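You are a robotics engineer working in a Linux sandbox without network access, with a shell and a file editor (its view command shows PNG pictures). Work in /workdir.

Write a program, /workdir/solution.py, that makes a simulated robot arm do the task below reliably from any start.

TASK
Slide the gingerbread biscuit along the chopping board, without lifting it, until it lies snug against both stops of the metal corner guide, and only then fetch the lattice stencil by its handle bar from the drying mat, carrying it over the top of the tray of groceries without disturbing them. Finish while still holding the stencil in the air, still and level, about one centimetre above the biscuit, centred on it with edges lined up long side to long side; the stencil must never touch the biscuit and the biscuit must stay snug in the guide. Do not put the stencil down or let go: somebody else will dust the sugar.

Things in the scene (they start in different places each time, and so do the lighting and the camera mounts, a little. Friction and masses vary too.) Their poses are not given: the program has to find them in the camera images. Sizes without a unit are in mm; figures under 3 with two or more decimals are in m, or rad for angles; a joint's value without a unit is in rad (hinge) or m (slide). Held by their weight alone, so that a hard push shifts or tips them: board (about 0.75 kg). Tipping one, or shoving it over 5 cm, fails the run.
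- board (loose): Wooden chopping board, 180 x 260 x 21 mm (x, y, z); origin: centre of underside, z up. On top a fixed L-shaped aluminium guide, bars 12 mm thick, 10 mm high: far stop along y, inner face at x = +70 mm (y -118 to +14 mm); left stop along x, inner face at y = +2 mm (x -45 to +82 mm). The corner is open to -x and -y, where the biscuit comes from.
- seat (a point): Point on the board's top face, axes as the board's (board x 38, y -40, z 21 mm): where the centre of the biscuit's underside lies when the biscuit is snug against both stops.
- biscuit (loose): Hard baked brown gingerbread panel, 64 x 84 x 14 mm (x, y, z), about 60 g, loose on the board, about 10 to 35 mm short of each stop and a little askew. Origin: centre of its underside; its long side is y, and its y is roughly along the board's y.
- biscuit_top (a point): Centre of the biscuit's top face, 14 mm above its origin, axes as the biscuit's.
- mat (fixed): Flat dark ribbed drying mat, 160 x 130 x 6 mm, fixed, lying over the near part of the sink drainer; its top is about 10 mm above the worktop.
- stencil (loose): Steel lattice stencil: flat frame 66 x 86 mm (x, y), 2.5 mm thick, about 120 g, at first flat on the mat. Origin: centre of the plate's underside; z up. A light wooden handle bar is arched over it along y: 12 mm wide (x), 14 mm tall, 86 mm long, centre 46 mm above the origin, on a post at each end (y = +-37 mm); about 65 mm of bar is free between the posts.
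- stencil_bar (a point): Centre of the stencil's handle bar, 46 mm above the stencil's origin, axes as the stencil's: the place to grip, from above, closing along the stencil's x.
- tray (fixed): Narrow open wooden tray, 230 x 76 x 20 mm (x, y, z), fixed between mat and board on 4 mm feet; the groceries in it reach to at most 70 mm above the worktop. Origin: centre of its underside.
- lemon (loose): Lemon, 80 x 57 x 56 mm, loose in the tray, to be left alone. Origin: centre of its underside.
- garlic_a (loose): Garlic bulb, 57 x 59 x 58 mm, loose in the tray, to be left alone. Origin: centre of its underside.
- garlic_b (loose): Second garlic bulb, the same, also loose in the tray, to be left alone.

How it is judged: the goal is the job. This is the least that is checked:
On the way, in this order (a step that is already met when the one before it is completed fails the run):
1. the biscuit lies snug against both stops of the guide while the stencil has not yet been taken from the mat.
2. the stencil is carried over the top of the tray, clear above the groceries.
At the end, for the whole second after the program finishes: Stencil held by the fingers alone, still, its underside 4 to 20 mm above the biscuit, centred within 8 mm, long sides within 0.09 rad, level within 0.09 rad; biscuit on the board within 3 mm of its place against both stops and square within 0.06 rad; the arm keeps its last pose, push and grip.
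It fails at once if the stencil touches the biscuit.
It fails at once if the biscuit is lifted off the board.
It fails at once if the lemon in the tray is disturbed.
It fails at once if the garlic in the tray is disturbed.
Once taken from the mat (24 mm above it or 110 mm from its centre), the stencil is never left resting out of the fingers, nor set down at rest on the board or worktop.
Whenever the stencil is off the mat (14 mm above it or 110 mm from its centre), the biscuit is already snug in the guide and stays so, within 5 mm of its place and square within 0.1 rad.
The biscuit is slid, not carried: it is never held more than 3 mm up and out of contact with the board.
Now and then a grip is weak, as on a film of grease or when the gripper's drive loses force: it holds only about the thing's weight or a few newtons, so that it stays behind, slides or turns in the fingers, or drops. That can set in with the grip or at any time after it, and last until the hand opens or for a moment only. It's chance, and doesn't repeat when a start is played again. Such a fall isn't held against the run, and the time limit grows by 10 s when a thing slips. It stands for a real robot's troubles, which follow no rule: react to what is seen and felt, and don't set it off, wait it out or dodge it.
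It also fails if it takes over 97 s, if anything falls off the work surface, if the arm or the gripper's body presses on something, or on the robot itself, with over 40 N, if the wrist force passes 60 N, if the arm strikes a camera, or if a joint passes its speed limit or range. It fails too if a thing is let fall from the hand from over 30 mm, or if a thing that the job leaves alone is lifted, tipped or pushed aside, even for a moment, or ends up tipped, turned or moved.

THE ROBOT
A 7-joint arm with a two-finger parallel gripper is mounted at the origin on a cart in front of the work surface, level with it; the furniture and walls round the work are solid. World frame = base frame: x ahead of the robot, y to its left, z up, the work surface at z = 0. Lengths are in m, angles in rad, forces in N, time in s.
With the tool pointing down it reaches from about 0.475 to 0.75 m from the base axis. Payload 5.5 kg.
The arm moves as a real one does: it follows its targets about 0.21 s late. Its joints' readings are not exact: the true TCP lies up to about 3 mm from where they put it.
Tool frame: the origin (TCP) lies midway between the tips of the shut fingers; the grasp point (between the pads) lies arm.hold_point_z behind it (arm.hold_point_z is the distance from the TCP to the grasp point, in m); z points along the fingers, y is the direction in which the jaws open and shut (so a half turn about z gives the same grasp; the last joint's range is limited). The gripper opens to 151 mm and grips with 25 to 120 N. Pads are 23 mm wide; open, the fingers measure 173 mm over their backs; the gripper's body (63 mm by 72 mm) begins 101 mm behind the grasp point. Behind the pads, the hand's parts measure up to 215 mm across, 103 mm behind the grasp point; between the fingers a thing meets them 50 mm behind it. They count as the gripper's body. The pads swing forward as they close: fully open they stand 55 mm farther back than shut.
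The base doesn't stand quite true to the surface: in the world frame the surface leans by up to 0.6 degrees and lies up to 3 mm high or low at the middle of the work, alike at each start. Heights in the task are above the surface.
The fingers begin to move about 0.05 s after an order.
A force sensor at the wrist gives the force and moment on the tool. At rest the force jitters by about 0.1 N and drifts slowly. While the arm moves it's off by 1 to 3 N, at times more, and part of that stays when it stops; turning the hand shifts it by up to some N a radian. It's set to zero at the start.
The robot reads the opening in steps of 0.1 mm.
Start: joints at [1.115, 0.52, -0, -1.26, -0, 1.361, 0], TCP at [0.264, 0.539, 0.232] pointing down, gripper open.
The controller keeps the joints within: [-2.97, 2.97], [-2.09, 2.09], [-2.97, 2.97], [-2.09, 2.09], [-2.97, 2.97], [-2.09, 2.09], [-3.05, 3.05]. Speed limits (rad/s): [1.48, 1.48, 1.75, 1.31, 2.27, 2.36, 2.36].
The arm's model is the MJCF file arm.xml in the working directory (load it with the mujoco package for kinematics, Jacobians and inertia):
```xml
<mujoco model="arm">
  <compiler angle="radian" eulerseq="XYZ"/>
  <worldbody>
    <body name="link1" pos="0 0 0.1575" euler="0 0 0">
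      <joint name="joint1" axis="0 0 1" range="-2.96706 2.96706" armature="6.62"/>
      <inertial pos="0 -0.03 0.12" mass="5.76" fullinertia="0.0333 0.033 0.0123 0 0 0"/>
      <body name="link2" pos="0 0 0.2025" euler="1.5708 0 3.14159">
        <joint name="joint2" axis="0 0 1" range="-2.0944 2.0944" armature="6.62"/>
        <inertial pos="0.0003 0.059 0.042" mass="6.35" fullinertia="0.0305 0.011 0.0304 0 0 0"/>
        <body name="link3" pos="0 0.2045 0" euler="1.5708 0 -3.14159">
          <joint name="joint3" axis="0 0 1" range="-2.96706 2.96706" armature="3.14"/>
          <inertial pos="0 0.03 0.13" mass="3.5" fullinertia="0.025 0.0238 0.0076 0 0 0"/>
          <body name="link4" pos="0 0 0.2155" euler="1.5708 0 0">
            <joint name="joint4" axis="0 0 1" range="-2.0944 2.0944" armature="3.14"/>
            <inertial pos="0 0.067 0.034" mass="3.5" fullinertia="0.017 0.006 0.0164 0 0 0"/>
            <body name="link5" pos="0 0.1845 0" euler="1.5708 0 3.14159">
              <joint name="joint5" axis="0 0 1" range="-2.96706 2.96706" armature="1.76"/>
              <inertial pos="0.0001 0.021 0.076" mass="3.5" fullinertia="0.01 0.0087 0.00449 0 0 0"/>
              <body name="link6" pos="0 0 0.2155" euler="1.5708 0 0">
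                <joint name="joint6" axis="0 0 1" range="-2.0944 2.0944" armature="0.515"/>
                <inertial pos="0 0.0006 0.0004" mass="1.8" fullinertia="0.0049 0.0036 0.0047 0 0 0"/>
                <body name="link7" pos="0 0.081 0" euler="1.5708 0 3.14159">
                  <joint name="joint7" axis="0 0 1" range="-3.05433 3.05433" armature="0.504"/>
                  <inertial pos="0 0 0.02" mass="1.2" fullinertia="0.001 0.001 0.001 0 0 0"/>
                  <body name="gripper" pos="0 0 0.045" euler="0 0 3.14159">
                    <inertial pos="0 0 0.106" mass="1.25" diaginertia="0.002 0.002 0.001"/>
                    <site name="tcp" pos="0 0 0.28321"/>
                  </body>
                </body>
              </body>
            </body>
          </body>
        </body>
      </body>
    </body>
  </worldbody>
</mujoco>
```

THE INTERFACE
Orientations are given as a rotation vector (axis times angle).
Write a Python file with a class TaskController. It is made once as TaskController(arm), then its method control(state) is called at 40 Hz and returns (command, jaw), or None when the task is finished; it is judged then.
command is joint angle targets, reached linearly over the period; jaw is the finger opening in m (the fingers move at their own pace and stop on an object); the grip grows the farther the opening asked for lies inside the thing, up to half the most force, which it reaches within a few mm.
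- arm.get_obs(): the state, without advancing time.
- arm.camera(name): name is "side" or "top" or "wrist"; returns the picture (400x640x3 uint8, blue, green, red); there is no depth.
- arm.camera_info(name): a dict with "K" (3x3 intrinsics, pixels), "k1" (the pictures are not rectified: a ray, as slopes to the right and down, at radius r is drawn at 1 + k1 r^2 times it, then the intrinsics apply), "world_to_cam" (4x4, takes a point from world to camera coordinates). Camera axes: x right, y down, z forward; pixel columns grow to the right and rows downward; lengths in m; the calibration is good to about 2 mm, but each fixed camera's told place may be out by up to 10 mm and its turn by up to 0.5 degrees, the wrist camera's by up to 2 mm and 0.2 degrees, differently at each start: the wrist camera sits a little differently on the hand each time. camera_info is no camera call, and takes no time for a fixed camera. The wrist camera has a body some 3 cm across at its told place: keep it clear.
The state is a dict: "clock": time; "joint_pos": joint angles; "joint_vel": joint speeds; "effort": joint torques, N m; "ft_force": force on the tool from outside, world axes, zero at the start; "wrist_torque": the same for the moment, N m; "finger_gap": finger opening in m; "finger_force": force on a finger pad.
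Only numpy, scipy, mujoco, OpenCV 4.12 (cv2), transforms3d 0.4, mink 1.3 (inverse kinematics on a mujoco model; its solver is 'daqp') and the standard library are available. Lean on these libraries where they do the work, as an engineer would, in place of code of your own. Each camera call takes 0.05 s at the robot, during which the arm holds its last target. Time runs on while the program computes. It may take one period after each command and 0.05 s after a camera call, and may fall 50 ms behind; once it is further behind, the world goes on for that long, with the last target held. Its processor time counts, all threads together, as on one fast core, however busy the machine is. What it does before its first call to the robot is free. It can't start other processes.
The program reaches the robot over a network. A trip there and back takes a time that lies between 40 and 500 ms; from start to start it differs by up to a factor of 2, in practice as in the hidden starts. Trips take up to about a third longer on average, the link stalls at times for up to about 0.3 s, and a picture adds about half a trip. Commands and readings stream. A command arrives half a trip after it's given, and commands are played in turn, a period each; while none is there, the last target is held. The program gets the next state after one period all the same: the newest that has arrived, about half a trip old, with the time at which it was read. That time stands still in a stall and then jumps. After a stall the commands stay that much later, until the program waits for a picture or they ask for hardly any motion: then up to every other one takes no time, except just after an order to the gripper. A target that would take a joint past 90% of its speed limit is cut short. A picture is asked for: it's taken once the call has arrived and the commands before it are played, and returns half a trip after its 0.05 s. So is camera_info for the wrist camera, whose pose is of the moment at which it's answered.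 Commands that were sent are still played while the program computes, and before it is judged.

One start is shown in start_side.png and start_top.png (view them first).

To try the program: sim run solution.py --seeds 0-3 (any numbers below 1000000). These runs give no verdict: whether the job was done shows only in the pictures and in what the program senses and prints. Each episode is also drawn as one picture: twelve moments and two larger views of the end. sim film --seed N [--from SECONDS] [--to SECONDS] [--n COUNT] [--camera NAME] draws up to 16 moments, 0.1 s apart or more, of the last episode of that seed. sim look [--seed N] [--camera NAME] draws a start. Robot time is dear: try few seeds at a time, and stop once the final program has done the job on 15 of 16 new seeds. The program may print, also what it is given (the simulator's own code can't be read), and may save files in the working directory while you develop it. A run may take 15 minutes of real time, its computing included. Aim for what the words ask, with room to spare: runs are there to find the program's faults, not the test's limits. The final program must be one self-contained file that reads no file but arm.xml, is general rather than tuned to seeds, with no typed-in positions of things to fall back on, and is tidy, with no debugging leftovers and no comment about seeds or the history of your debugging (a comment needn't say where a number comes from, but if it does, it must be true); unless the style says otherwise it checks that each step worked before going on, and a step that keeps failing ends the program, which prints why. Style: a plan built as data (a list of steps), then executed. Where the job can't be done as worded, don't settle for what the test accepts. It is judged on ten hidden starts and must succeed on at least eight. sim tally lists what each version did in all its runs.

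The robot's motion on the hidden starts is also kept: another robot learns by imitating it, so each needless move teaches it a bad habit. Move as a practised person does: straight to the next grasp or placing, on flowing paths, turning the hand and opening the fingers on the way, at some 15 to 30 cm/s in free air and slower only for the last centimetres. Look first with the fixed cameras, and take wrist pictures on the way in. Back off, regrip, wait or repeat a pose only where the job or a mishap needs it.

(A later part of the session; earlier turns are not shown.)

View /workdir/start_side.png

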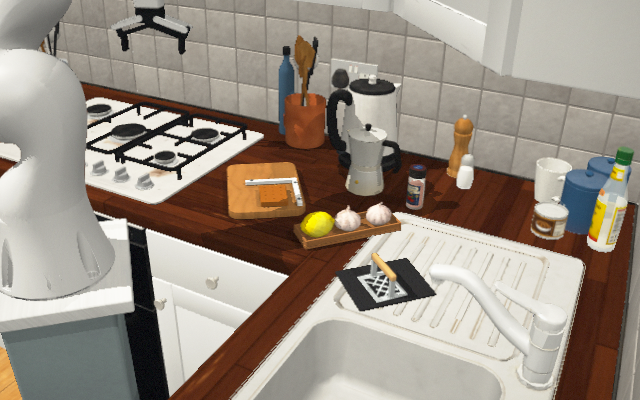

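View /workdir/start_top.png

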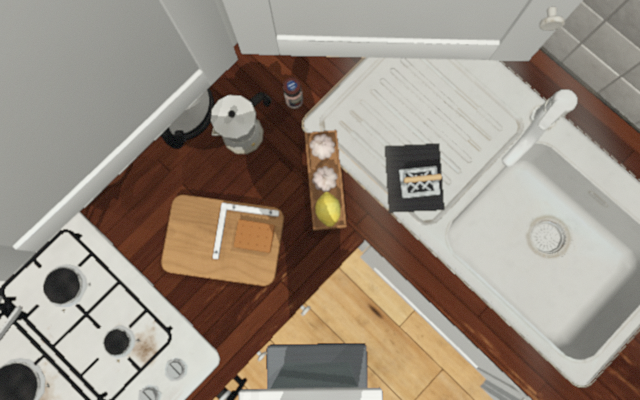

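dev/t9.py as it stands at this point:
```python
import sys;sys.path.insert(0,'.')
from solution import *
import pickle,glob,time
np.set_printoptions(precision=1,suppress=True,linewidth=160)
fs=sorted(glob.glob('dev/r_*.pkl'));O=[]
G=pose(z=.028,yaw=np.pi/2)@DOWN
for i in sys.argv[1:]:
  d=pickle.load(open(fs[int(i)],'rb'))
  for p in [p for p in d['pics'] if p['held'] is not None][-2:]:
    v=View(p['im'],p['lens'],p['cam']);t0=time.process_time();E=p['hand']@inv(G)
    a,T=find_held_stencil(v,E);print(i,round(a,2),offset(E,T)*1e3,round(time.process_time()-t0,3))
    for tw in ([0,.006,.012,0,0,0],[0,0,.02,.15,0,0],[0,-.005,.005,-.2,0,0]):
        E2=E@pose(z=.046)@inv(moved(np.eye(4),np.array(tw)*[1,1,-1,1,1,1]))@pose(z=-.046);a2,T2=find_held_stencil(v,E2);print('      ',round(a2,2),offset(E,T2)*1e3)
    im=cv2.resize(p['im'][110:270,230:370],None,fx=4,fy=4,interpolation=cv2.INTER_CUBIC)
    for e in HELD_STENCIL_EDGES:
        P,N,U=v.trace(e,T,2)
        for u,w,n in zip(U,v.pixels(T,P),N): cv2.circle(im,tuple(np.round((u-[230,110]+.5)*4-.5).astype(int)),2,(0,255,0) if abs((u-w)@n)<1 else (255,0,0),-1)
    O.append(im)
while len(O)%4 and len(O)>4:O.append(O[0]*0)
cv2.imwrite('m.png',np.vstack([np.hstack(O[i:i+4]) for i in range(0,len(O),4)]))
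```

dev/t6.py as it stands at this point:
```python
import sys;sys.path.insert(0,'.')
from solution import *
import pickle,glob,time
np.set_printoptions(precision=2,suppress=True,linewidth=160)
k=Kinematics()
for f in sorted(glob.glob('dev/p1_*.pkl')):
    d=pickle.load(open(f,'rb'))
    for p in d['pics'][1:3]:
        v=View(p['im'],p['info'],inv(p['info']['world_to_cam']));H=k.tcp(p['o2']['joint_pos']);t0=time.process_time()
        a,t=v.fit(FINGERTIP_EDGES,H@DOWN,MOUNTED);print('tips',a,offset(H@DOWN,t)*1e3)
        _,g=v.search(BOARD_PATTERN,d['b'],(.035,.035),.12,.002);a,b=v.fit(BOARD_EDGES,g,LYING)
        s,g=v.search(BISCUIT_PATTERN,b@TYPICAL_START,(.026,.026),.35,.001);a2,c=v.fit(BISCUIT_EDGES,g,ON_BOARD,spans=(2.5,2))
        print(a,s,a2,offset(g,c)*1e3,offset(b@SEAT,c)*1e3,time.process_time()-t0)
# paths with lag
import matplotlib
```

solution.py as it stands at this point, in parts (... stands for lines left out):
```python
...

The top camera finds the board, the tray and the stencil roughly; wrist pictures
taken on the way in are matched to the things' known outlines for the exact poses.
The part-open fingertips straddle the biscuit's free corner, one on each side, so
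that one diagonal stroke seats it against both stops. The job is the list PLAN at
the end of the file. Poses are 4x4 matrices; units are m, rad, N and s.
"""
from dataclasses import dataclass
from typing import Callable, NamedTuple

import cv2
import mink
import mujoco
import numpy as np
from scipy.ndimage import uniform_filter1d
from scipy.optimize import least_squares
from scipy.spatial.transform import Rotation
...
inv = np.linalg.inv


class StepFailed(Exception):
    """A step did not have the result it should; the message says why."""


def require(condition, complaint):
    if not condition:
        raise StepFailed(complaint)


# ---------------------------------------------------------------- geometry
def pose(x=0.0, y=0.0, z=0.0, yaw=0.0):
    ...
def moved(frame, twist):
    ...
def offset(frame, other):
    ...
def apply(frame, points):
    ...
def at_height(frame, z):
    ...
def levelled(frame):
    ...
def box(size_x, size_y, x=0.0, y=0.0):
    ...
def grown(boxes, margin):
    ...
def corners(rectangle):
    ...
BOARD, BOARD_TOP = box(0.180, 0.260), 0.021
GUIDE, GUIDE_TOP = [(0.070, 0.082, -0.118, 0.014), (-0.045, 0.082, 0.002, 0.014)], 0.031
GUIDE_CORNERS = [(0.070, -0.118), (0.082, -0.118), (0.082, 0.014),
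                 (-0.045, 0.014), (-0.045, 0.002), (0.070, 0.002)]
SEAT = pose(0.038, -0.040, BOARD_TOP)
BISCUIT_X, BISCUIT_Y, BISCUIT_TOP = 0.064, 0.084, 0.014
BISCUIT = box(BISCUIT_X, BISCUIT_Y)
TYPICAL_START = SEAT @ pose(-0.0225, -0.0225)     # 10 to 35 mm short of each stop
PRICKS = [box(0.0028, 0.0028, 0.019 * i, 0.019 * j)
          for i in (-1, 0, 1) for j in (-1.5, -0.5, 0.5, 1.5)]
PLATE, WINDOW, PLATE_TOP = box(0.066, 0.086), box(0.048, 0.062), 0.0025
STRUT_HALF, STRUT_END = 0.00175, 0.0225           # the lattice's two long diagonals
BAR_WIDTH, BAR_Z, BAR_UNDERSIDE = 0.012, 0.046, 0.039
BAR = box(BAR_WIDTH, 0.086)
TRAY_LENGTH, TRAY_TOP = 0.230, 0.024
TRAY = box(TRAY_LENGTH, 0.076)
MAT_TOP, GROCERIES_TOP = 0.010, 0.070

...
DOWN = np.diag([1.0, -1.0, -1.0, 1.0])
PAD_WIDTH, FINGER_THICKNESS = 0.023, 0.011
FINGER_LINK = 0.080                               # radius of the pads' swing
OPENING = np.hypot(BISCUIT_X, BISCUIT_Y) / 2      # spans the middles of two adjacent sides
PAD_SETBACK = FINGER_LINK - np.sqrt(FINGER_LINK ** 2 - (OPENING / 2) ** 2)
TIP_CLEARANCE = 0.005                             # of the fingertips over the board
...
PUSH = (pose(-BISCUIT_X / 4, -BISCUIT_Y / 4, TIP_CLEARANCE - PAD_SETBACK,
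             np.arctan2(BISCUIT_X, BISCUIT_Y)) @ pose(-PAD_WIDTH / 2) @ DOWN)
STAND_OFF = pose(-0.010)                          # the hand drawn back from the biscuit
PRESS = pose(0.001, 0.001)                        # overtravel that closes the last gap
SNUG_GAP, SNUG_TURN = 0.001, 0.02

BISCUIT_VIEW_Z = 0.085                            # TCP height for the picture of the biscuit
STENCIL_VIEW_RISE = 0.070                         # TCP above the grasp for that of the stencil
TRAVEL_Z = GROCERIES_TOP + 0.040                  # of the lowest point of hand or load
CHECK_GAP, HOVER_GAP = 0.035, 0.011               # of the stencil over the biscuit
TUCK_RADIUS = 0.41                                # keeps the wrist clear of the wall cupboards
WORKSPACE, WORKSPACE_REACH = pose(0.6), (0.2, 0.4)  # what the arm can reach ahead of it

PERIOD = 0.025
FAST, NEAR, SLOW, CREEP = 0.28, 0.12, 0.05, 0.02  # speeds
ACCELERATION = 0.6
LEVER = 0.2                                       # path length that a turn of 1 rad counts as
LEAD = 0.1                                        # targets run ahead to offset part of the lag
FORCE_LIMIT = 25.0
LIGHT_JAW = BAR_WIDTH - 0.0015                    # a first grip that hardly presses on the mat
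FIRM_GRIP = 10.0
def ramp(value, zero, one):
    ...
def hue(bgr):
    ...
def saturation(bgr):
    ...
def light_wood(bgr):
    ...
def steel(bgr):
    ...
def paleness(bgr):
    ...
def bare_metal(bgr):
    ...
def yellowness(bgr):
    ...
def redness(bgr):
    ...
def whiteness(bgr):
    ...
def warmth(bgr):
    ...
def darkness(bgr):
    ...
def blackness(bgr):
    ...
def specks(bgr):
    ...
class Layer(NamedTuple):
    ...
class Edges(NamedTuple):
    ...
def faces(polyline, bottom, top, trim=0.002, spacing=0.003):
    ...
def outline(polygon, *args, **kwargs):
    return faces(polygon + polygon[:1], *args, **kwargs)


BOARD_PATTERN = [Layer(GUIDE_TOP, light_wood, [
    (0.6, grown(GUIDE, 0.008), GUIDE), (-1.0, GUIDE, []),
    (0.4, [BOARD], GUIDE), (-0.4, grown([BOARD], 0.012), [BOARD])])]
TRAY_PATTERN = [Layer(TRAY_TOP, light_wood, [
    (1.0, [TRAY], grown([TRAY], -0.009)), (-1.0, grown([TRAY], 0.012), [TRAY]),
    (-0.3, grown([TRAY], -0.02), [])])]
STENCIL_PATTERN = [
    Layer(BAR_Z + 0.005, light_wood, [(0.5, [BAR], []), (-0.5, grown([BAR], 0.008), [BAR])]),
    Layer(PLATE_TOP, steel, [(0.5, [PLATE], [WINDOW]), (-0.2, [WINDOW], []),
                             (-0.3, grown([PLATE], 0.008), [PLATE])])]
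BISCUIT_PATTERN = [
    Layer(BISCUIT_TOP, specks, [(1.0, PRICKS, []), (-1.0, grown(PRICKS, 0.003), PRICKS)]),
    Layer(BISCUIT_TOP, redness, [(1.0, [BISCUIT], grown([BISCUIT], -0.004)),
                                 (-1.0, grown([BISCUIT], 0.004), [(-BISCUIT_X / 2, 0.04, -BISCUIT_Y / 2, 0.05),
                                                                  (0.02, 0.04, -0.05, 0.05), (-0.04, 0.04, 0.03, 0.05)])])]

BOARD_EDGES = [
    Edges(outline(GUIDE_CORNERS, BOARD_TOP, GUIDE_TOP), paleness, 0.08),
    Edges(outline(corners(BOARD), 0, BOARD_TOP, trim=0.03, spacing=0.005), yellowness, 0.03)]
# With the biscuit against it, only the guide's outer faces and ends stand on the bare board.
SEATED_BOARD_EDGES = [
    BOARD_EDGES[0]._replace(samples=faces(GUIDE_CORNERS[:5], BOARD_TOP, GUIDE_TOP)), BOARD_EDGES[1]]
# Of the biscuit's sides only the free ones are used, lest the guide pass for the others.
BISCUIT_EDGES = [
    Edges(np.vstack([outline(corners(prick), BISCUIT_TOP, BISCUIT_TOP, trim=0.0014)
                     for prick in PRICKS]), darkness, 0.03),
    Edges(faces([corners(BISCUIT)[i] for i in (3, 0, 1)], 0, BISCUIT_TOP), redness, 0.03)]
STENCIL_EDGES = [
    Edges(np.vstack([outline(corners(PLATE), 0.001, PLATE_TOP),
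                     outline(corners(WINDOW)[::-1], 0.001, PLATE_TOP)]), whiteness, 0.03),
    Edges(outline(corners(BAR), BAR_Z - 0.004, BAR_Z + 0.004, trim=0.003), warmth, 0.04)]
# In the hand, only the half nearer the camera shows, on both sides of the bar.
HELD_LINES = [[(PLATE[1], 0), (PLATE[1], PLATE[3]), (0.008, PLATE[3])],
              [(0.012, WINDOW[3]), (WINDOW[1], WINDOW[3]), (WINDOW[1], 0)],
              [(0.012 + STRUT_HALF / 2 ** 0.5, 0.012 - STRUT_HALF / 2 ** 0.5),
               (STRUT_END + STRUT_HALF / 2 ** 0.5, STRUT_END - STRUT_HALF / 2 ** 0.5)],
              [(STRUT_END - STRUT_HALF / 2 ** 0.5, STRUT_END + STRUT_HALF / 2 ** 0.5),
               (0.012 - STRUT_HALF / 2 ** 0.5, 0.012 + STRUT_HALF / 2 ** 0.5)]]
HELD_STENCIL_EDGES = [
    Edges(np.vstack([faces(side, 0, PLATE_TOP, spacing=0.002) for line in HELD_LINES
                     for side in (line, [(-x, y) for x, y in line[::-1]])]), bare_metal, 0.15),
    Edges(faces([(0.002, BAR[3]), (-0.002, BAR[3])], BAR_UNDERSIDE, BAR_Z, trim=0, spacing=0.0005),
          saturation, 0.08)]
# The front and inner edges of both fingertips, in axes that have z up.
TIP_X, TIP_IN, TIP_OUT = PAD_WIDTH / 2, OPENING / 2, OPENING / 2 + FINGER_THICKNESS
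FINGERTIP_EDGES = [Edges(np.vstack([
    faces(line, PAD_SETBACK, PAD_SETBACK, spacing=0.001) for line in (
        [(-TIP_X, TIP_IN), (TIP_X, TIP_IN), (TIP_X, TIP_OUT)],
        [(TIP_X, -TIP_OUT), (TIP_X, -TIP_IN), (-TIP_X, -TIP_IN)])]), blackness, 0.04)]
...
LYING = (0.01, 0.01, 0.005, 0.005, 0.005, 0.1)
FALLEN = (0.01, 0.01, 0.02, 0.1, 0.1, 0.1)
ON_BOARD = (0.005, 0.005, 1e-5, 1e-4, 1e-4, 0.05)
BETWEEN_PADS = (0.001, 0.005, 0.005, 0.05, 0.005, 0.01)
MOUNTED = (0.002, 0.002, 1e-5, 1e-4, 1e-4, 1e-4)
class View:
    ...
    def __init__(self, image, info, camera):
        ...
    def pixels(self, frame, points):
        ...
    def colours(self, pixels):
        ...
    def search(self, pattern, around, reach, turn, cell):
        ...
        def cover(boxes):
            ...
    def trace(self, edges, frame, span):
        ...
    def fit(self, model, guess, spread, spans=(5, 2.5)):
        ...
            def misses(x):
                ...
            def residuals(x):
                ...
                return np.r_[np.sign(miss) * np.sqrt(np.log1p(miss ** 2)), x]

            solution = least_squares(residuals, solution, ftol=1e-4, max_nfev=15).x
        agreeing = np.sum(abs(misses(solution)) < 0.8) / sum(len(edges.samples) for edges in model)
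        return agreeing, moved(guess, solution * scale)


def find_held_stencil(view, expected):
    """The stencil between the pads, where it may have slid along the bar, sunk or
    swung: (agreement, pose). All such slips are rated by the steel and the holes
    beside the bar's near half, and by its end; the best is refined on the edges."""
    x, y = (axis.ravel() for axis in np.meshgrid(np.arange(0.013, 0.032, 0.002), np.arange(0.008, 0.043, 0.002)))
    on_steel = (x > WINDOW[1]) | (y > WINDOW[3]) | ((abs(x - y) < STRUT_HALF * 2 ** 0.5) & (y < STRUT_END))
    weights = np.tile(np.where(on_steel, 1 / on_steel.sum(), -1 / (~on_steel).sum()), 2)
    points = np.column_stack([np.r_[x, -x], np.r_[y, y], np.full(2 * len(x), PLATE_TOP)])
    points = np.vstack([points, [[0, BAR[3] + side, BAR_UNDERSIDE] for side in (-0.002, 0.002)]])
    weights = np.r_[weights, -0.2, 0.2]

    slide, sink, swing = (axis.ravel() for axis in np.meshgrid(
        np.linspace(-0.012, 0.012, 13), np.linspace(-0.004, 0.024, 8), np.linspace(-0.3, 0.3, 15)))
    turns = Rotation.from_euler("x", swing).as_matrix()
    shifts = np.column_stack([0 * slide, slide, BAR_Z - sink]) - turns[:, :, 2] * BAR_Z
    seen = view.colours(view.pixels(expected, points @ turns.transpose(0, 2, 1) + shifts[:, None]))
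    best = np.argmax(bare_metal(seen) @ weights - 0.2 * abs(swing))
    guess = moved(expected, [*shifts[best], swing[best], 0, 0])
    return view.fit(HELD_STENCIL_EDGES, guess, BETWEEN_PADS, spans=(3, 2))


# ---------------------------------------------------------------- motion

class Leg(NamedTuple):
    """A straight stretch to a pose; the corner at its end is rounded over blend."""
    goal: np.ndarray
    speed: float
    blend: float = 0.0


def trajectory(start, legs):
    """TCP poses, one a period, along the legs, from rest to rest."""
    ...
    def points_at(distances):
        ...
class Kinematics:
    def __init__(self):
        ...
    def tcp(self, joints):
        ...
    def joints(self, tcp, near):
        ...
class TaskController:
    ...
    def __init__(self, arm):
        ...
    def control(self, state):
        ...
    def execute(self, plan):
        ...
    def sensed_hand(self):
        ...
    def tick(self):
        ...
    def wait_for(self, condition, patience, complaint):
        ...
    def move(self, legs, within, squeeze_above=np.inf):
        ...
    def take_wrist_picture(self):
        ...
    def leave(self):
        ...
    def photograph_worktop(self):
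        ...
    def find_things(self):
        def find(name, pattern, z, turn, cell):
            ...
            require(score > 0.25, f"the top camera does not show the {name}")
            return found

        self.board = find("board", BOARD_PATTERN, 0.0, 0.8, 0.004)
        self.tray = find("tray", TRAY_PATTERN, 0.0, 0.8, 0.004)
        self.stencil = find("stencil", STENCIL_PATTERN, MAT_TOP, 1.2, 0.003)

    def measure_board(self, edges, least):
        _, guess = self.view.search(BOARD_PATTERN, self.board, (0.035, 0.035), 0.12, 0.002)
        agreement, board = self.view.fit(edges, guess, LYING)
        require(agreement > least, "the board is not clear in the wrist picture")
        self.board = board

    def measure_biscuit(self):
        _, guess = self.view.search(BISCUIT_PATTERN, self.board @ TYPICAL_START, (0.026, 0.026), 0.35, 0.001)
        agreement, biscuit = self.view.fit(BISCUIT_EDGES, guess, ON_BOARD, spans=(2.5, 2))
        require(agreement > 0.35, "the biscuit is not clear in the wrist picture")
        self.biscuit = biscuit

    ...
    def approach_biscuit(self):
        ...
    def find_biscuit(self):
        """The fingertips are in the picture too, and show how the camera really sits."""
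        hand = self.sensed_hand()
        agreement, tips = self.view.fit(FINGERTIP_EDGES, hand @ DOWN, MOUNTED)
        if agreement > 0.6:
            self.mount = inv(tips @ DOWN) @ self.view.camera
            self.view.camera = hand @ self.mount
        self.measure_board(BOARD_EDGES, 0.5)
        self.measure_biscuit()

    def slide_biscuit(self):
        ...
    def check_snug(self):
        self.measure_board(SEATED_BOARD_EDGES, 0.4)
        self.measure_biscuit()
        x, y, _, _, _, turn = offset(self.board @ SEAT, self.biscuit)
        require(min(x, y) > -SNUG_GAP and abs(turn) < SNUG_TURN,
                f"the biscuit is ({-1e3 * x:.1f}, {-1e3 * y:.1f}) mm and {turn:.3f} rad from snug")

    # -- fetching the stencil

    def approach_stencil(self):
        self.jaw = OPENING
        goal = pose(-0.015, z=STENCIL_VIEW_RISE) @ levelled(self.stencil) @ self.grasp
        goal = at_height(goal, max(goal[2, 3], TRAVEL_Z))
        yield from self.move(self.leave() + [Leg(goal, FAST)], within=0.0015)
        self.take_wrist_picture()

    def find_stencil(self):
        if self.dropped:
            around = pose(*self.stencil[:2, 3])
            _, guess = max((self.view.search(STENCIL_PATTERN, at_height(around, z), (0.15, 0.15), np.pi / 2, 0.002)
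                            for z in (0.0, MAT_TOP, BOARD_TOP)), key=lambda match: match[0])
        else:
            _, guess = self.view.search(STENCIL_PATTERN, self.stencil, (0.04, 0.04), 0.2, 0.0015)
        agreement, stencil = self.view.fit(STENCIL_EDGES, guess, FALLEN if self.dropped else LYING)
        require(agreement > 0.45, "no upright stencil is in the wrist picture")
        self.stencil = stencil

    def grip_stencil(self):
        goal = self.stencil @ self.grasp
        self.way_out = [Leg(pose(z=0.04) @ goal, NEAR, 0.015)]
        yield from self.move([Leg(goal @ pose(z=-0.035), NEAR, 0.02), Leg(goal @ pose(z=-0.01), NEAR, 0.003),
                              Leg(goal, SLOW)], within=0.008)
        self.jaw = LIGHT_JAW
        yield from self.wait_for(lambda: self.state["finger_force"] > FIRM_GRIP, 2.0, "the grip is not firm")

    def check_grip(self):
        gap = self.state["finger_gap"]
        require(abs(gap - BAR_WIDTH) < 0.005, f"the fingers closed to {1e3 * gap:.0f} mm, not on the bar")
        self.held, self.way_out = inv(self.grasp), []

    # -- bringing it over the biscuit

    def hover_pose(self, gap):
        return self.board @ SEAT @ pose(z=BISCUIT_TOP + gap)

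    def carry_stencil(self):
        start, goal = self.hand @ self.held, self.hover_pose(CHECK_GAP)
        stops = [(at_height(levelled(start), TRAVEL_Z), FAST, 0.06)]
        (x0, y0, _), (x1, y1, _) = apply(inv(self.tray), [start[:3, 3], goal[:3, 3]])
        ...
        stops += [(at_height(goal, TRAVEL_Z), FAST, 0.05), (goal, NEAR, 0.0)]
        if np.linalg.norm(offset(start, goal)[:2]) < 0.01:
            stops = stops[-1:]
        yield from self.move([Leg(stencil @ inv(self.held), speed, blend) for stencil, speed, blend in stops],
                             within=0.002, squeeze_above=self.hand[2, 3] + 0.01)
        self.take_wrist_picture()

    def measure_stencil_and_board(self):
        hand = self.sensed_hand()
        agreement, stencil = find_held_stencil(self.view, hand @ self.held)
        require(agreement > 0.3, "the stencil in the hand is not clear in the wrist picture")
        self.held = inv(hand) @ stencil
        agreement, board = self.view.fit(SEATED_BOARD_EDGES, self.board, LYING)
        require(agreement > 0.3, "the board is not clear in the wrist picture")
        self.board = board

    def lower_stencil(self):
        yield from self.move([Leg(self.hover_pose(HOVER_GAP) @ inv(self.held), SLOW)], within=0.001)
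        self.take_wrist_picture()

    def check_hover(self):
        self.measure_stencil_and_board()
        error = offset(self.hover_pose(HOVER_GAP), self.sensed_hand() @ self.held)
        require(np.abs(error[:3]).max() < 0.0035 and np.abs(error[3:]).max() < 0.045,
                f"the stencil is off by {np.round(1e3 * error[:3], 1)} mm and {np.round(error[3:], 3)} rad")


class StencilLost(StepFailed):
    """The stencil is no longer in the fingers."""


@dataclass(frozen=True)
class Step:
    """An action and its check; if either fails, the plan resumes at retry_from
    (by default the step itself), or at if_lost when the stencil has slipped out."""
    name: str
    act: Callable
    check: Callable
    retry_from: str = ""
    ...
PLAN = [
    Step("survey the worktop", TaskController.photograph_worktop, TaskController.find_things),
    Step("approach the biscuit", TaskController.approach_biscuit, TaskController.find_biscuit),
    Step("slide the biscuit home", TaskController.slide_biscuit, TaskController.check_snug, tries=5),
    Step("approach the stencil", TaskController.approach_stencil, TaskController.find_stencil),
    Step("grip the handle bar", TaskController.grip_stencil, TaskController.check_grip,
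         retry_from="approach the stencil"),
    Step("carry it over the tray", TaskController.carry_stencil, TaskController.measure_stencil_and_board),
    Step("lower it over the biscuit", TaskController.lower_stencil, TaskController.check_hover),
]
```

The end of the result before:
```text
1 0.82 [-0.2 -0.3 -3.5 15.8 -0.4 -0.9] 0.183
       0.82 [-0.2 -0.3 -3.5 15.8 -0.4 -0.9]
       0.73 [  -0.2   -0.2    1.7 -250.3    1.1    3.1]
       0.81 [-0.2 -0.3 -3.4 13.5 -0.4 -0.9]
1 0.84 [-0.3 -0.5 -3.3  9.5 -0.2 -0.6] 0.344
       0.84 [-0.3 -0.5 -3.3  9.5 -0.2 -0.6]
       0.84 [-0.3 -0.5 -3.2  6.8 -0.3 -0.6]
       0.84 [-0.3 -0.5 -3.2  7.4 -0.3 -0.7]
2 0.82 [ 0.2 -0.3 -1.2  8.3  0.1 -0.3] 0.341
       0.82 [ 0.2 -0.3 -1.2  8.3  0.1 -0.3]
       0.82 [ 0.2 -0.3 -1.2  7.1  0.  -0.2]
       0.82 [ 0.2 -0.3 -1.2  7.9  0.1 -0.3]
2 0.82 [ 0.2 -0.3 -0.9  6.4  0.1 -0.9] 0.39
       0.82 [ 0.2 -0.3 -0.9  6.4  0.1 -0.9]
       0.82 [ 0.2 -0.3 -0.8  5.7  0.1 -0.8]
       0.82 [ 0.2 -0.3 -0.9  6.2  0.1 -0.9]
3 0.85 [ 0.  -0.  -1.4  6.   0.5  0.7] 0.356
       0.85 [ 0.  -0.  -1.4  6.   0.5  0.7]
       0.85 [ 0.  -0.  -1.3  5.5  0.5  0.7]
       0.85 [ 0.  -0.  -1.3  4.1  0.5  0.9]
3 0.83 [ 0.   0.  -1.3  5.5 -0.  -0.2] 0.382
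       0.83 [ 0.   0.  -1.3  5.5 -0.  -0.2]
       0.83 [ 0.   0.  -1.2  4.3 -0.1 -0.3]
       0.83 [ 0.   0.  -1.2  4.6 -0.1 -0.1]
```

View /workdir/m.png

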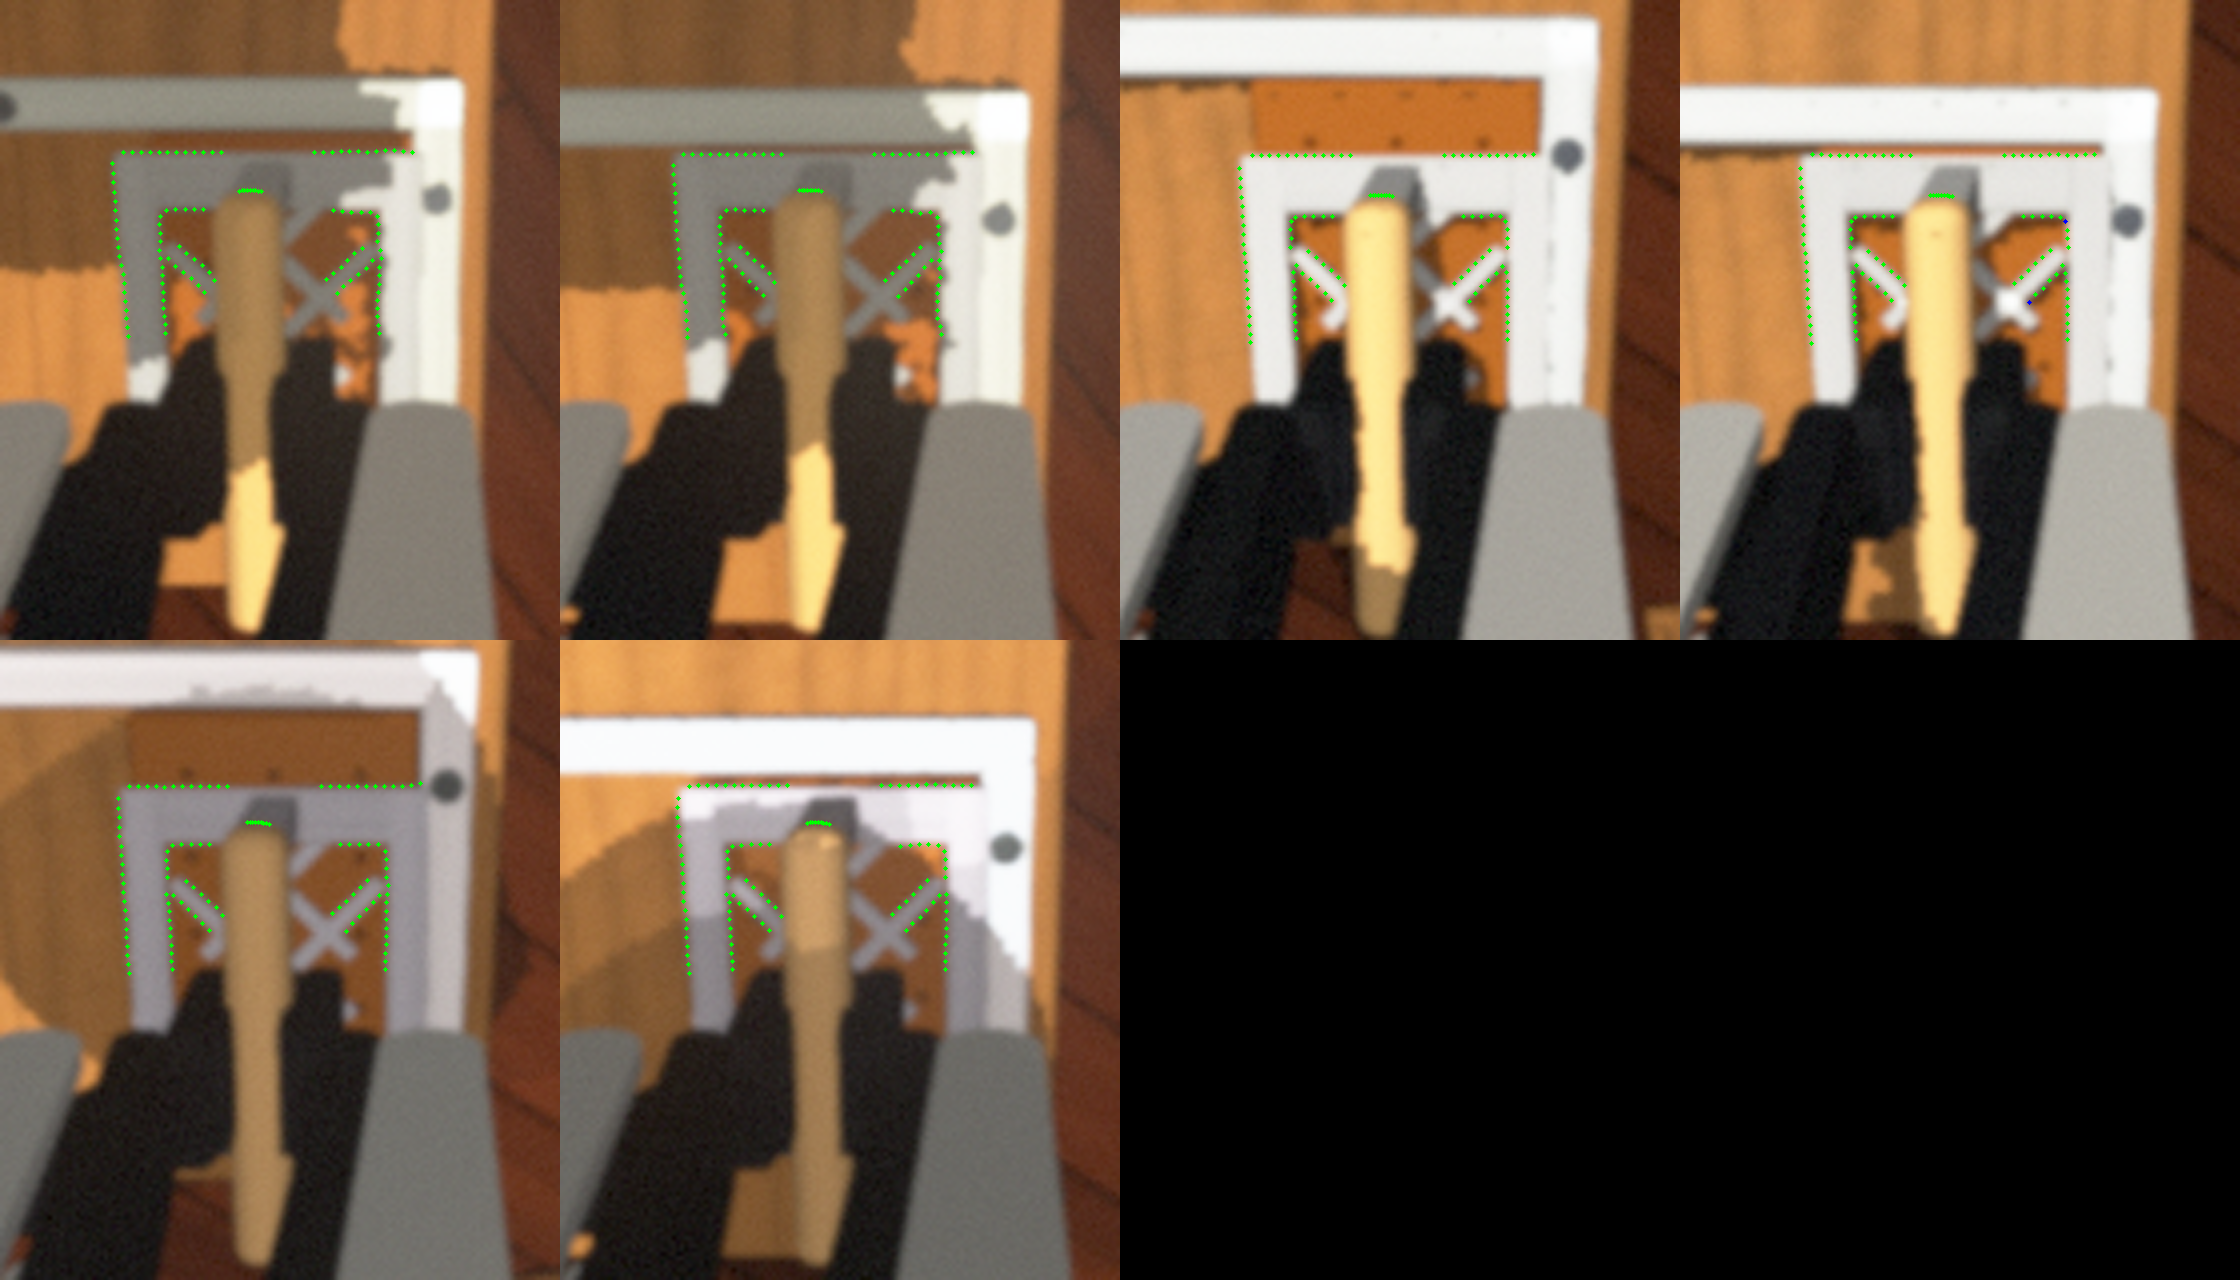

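```bash
cd /workdir; python - <<'E'
s=open('solution.py').read()
def rep(a,b):
    global s
    assert s.count(a)==1,(s.count(a),a);s=s.replace(a,b)
def between(a,b,new):
    global s
    i=s.index(a);j=s.index(b,i);s=s[:i]+new+s[j:]
between("def find_held_stencil","# ---------------------------------------------------------------- motion",'''def find_held_stencil(view, expected):
    """The stencil between the pads: (agreement, pose). If it is not where expected it has
    slipped: the lattice then tells how far it slid and sank, the bar's end how far it swung."""
    agreement, stencil = view.fit(HELD_STENCIL_EDGES, expected, BETWEEN_PADS, spans=(3, 2))
    if agreement > 0.75:
        return agreement, stencil

    def most_metal(frames, points, weights):
        return max(frames, key=lambda frame: (
            bare_metal(view.colours(view.pixels(frame, points[None]))) @ weights).item())

    x, y = (axis.ravel() for axis in np.meshgrid(np.arange(0.013, 0.032, 0.002), np.arange(0.008, 0.043, 0.002)))
    solid = (x > WINDOW[1]) | (y > WINDOW[3]) | ((abs(x - y) < STRUT_WIDTH / 2 ** 0.5) & (y < STRUT_END))
    guess = most_metal([expected @ pose(y=slide, z=-sink) for slide in np.linspace(-0.024, 0.024, 33)
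                        for sink in np.linspace(-0.004, 0.024, 8)],
                       np.column_stack([np.r_[x, -x], np.r_[y, y], np.full(2 * len(x), PLATE_TOP)]),
                       np.tile(np.where(solid, 1 / solid.sum(), -1 / (~solid).sum()), 2))
    pivot = pose(y=WINDOW[3])
    beyond = np.array([-0.004, -0.003, -0.002, -0.001, 0.001, 0.002, 0.003, 0.004])
    guess = most_metal([moved(guess @ pivot, [0, 0, 0, swing, 0, 0]) @ inv(pivot)
                        for swing in np.linspace(-0.3, 0.3, 31)],
                       np.array([[0, BAR[3] + step, BAR_UNDERSIDE] for step in beyond]), np.sign(beyond))
    return max((agreement, stencil), view.fit(HELD_STENCIL_EDGES, guess, BETWEEN_PADS, spans=(3, 2)),
               key=lambda match: match[0])


''')
rep("STRUT_HALF, STRUT_END = 0.00175, 0.0225           #","STRUT_WIDTH, STRUT_END = 0.0035, 0.0225           #")
between("HELD_LINES = ","HELD_STENCIL_EDGES = ",'''STRUT = apply(pose(yaw=np.pi / 4), [(x, y, 0) for x, y in corners(
    (0.017, STRUT_END * 2 ** 0.5, -STRUT_WIDTH / 2, STRUT_WIDTH / 2))])[:, :2]
HELD_LINES = [[(PLATE[1], 0), (PLATE[1], PLATE[3]), (0.008, PLATE[3])],
              [(0.012, WINDOW[3]), (WINDOW[1], WINDOW[3]), (WINDOW[1], 0)], STRUT[:2], STRUT[2:]]
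''')
between("BISCUIT_PATTERN = [","BOARD_EDGES = [",'''# Of the biscuit's sides only the two free ones are used, lest the guide pass for the others.
BISCUIT_PATTERN = [
    Layer(BISCUIT_TOP, specks, [(1.0, PRICKS, []), (-1.0, grown(PRICKS, 0.003), PRICKS)]),
    Layer(BISCUIT_TOP, redness, [(1.0, [BISCUIT], [box(BISCUIT_X, BISCUIT_Y, 0.004, 0.004)]),
                                 (-1.0, [box(BISCUIT_X, BISCUIT_Y, -0.004, -0.004)], [BISCUIT])])]

''')
rep("# Of the biscuit's sides only the free ones are used, lest the guide pass for the others.\n","")
rep('''def require(''','''class StencilLost(StepFailed):
    """The stencil is no longer in the fingers."""


def require(''')
rep('''class StencilLost(StepFailed):
    """The stencil is no longer in the fingers."""


@dataclass''','''# ---------------------------------------------------------------- the plan

@dataclass''')
rep("from dataclasses import dataclass\n","")
rep("@dataclass(frozen=True)\nclass Step:","class Step(NamedTuple):")
rep('''    def measure_board(self, edges, least):
        _, guess = self.view.search(BOARD_PATTERN, self.board, (0.035, 0.035), 0.12, 0.002)
''','''    def measure_board(self, edges, guess):
''')
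rep("require(agreement > least,","require(agreement > 0.35,")
rep('''        self.measure_board(BOARD_EDGES, 0.5)
''','''        _, guess = self.view.search(BOARD_PATTERN, self.board, (0.035, 0.035), 0.1, 0.002)
        self.measure_board(BOARD_EDGES, guess)
''')
rep('''        self.measure_board(SEATED_BOARD_EDGES, 0.4)
''','''        _, guess = self.view.search(BOARD_PATTERN, self.board, (0.012, 0.012), 0.03, 0.002)
        self.measure_board(SEATED_BOARD_EDGES, guess)
''')
between("    def approach_stencil","    def check_grip",'''    def approach_stencil(self):
        self.jaw = OPENING
        goal = at_height(pose(-0.015) @ levelled(self.stencil) @ self.grasp,
                         FALLEN_VIEW_Z if self.dropped else TRAVEL_Z)
        yield from self.move(self.leave() + [Leg(goal, FAST)], within=0.0015)
        self.take_wrist_picture()

    def find_stencil(self):
        if self.dropped:
            x, y = self.stencil[:2, 3]
            yaw = np.arctan2(y, x) - 0.2        # a quarter turn either way suits the last joint
            _, guess = max((self.view.search(STENCIL_PATTERN, pose(x, y, z, yaw), (0.14, 0.14), np.pi / 2, 0.002)
                            for z in (0.0, MAT_TOP, BOARD_TOP, GUIDE_TOP, GROCERIES_TOP - 0.01)),
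                           key=lambda match: match[0])
            agreement, stencil = self.view.fit(STENCIL_EDGES, guess, FALLEN, spans=(6, 4, 2.5))
        else:
            _, guess = self.view.search(STENCIL_PATTERN, self.stencil, (0.04, 0.04), 0.2, 0.0015)
            agreement, stencil = self.view.fit(STENCIL_EDGES, guess, LYING)
        require(agreement > 0.45, "no upright stencil is in the wrist picture")
        self.stencil = stencil

    def grip_stencil(self):
        """The hand follows the bar's slope; a sideways lean is righted by the pads."""
        lean = np.arctan2(self.stencil[2, 0], self.stencil[2, 2])
        goal = moved(self.stencil @ pose(z=BAR_Z), [0, 0, 0, 0, lean, 0]) @ pose(z=-BAR_Z) @ self.grasp
        above = goal @ pose(z=-0.035)
        self.way_out = [Leg(above, NEAR, 0.01)]
        yield from self.move([Leg(above, FAST, 0.02), Leg(goal @ pose(z=-0.008), NEAR, 0.003), Leg(goal, SLOW)],
                             within=0.010)
        self.jaw = LIGHT_JAW
        yield from self.wait_for(lambda: self.state["finger_gap"] < BAR_WIDTH + 0.003, 2.5,
                                 "the fingers did not close on the bar")
        yield from self.wait_for(lambda: self.state["finger_force"] > FIRM_GRIP, 0.4, "the grip is not firm")

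''')
rep("abs(gap - BAR_WIDTH) < 0.005","abs(gap - BAR_WIDTH) < 0.003")
rep("STENCIL_VIEW_RISE = 0.070                         # TCP above the grasp for that of the stencil\n","FALLEN_VIEW_Z = 0.150                             # and for that of a stencil that has fallen\n")
between("    def measure_stencil_and_board","    def lower_stencil",'''    def measure_stencil_and_board(self):
        hand = self.sensed_hand()
        agreement, stencil = find_held_stencil(self.view, hand @ self.held)
        require(agreement > 0.4, "the stencil in the hand is not clear in the wrist picture")
        swing = offset(hand @ inv(self.grasp), stencil)[3]
        require(abs(swing) < MOST_SWING, f"the stencil has swung {swing:.2f} rad in the fingers")
        self.held = inv(hand) @ stencil
        self.measure_board(SEATED_BOARD_EDGES, self.board)

''')
rep("TUCK_RADIUS =","MOST_SWING = 0.2                                  # the hand has no room to lean farther there\nTUCK_RADIUS =")
open('solution.py','w').write(s)
E
python dev/t9.py 1 2 3; python dev/t6.py 2>&1 | head -8
```

```text
1 0.81 [-0.2 -0.3 -3.4 14.  -0.5 -0.9] 0.013
       0.72 [  -0.2   -0.2    1.7 -251.     1.1    3.1]
       0.72 [  -0.1   -0.2    1.8 -250.8    1.1    3.1]
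       0.82 [-0.2 -0.3 -3.5 14.9 -0.4 -0.9]
1 0.84 [-0.2 -0.5 -3.1  7.3 -0.3 -0.5] 0.009
       0.85 [-0.3 -0.6 -3.3  7.7 -0.2 -0.7]
       0.85 [-0.3 -0.5 -3.3  8.1 -0.2 -0.6]
       0.84 [-0.3 -0.5 -3.2  8.4 -0.3 -0.6]
2 0.82 [ 0.2 -0.3 -1.1  8.   0.  -0.2] 0.01
       0.82 [ 0.2 -0.3 -1.3  8.5  0.1 -0.3]
       0.82 [ 0.2 -0.3 -1.2  7.1  0.1 -0.1]
       0.82 [ 0.2 -0.3 -1.2  8.8  0.  -0.3]
2 0.82 [ 0.3 -0.2 -0.8  6.4  0.  -0.8] 0.014
       0.82 [ 0.2 -0.3 -0.8  6.3  0.1 -0.9]
       0.82 [ 0.2 -0.3 -0.9  5.6  0.1 -0.7]
       0.82 [ 0.3 -0.2 -0.8  7.2  0.1 -0.8]
3 0.84 [ 0.  -0.  -1.3  4.3  0.5  0.7] 0.018
       0.85 [ 0.  -0.  -1.4  4.8  0.6  0.8]
       0.85 [ 0.  -0.  -1.4  5.1  0.6  0.7]
       0.85 [ 0.  -0.  -1.3  5.3  0.5  0.7]
3 0.83 [ 0.   0.1 -1.2  5.  -0.1 -0.3] 0.018
       0.83 [ 0.   0.  -1.3  5.4 -0.  -0.2]
       0.83 [ 0.   0.  -1.3  5.7  0.  -0.1]
       0.83 [ 0.   0.  -1.2  5.6 -0.1 -0.3]
tips 1.0 [-0.1   0.43  0.    0.    0.    0.  ]
0.881578947368421 0.46886843 0.9381443298969072 [  0.49   0.49  -0.     0.     0.   -10.31] [-14.98 -19.05  -0.     0.     0.   -88.09] 0.20387896900000002
tips 0.8928571428571429 [-0.17  0.53  0.    0.   -0.   -0.  ]
0.819078947368421 0.59348905 0.9484536082474226 [ -0.44   0.41  -0.     0.     0.   -11.19] [-14.91 -19.06  -0.     0.     0.   -88.97] 0.19841991299999995
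tips 1.0 [ 0.31 -0.06  0.    0.    0.    0.  ]
0.8782894736842105 0.7684073 0.979381443298969 [ 0.08 -0.35 -0.   -0.   -0.    0.53] [-22.38 -30.84  -0.    -0.    -0.   117.2 ] 0.19246347299999989
tips 0.8928571428571429 [ 0.1 -0.1  0.  -0.   0.  -0. ]
0.8552631578947368 0.8151063 0.9381443298969072 [ 0.   -0.27  0.   -0.   -0.   -0.99] [-22.47 -30.76   0.    -0.    -0.   115.67] 0.1970127989999999
```

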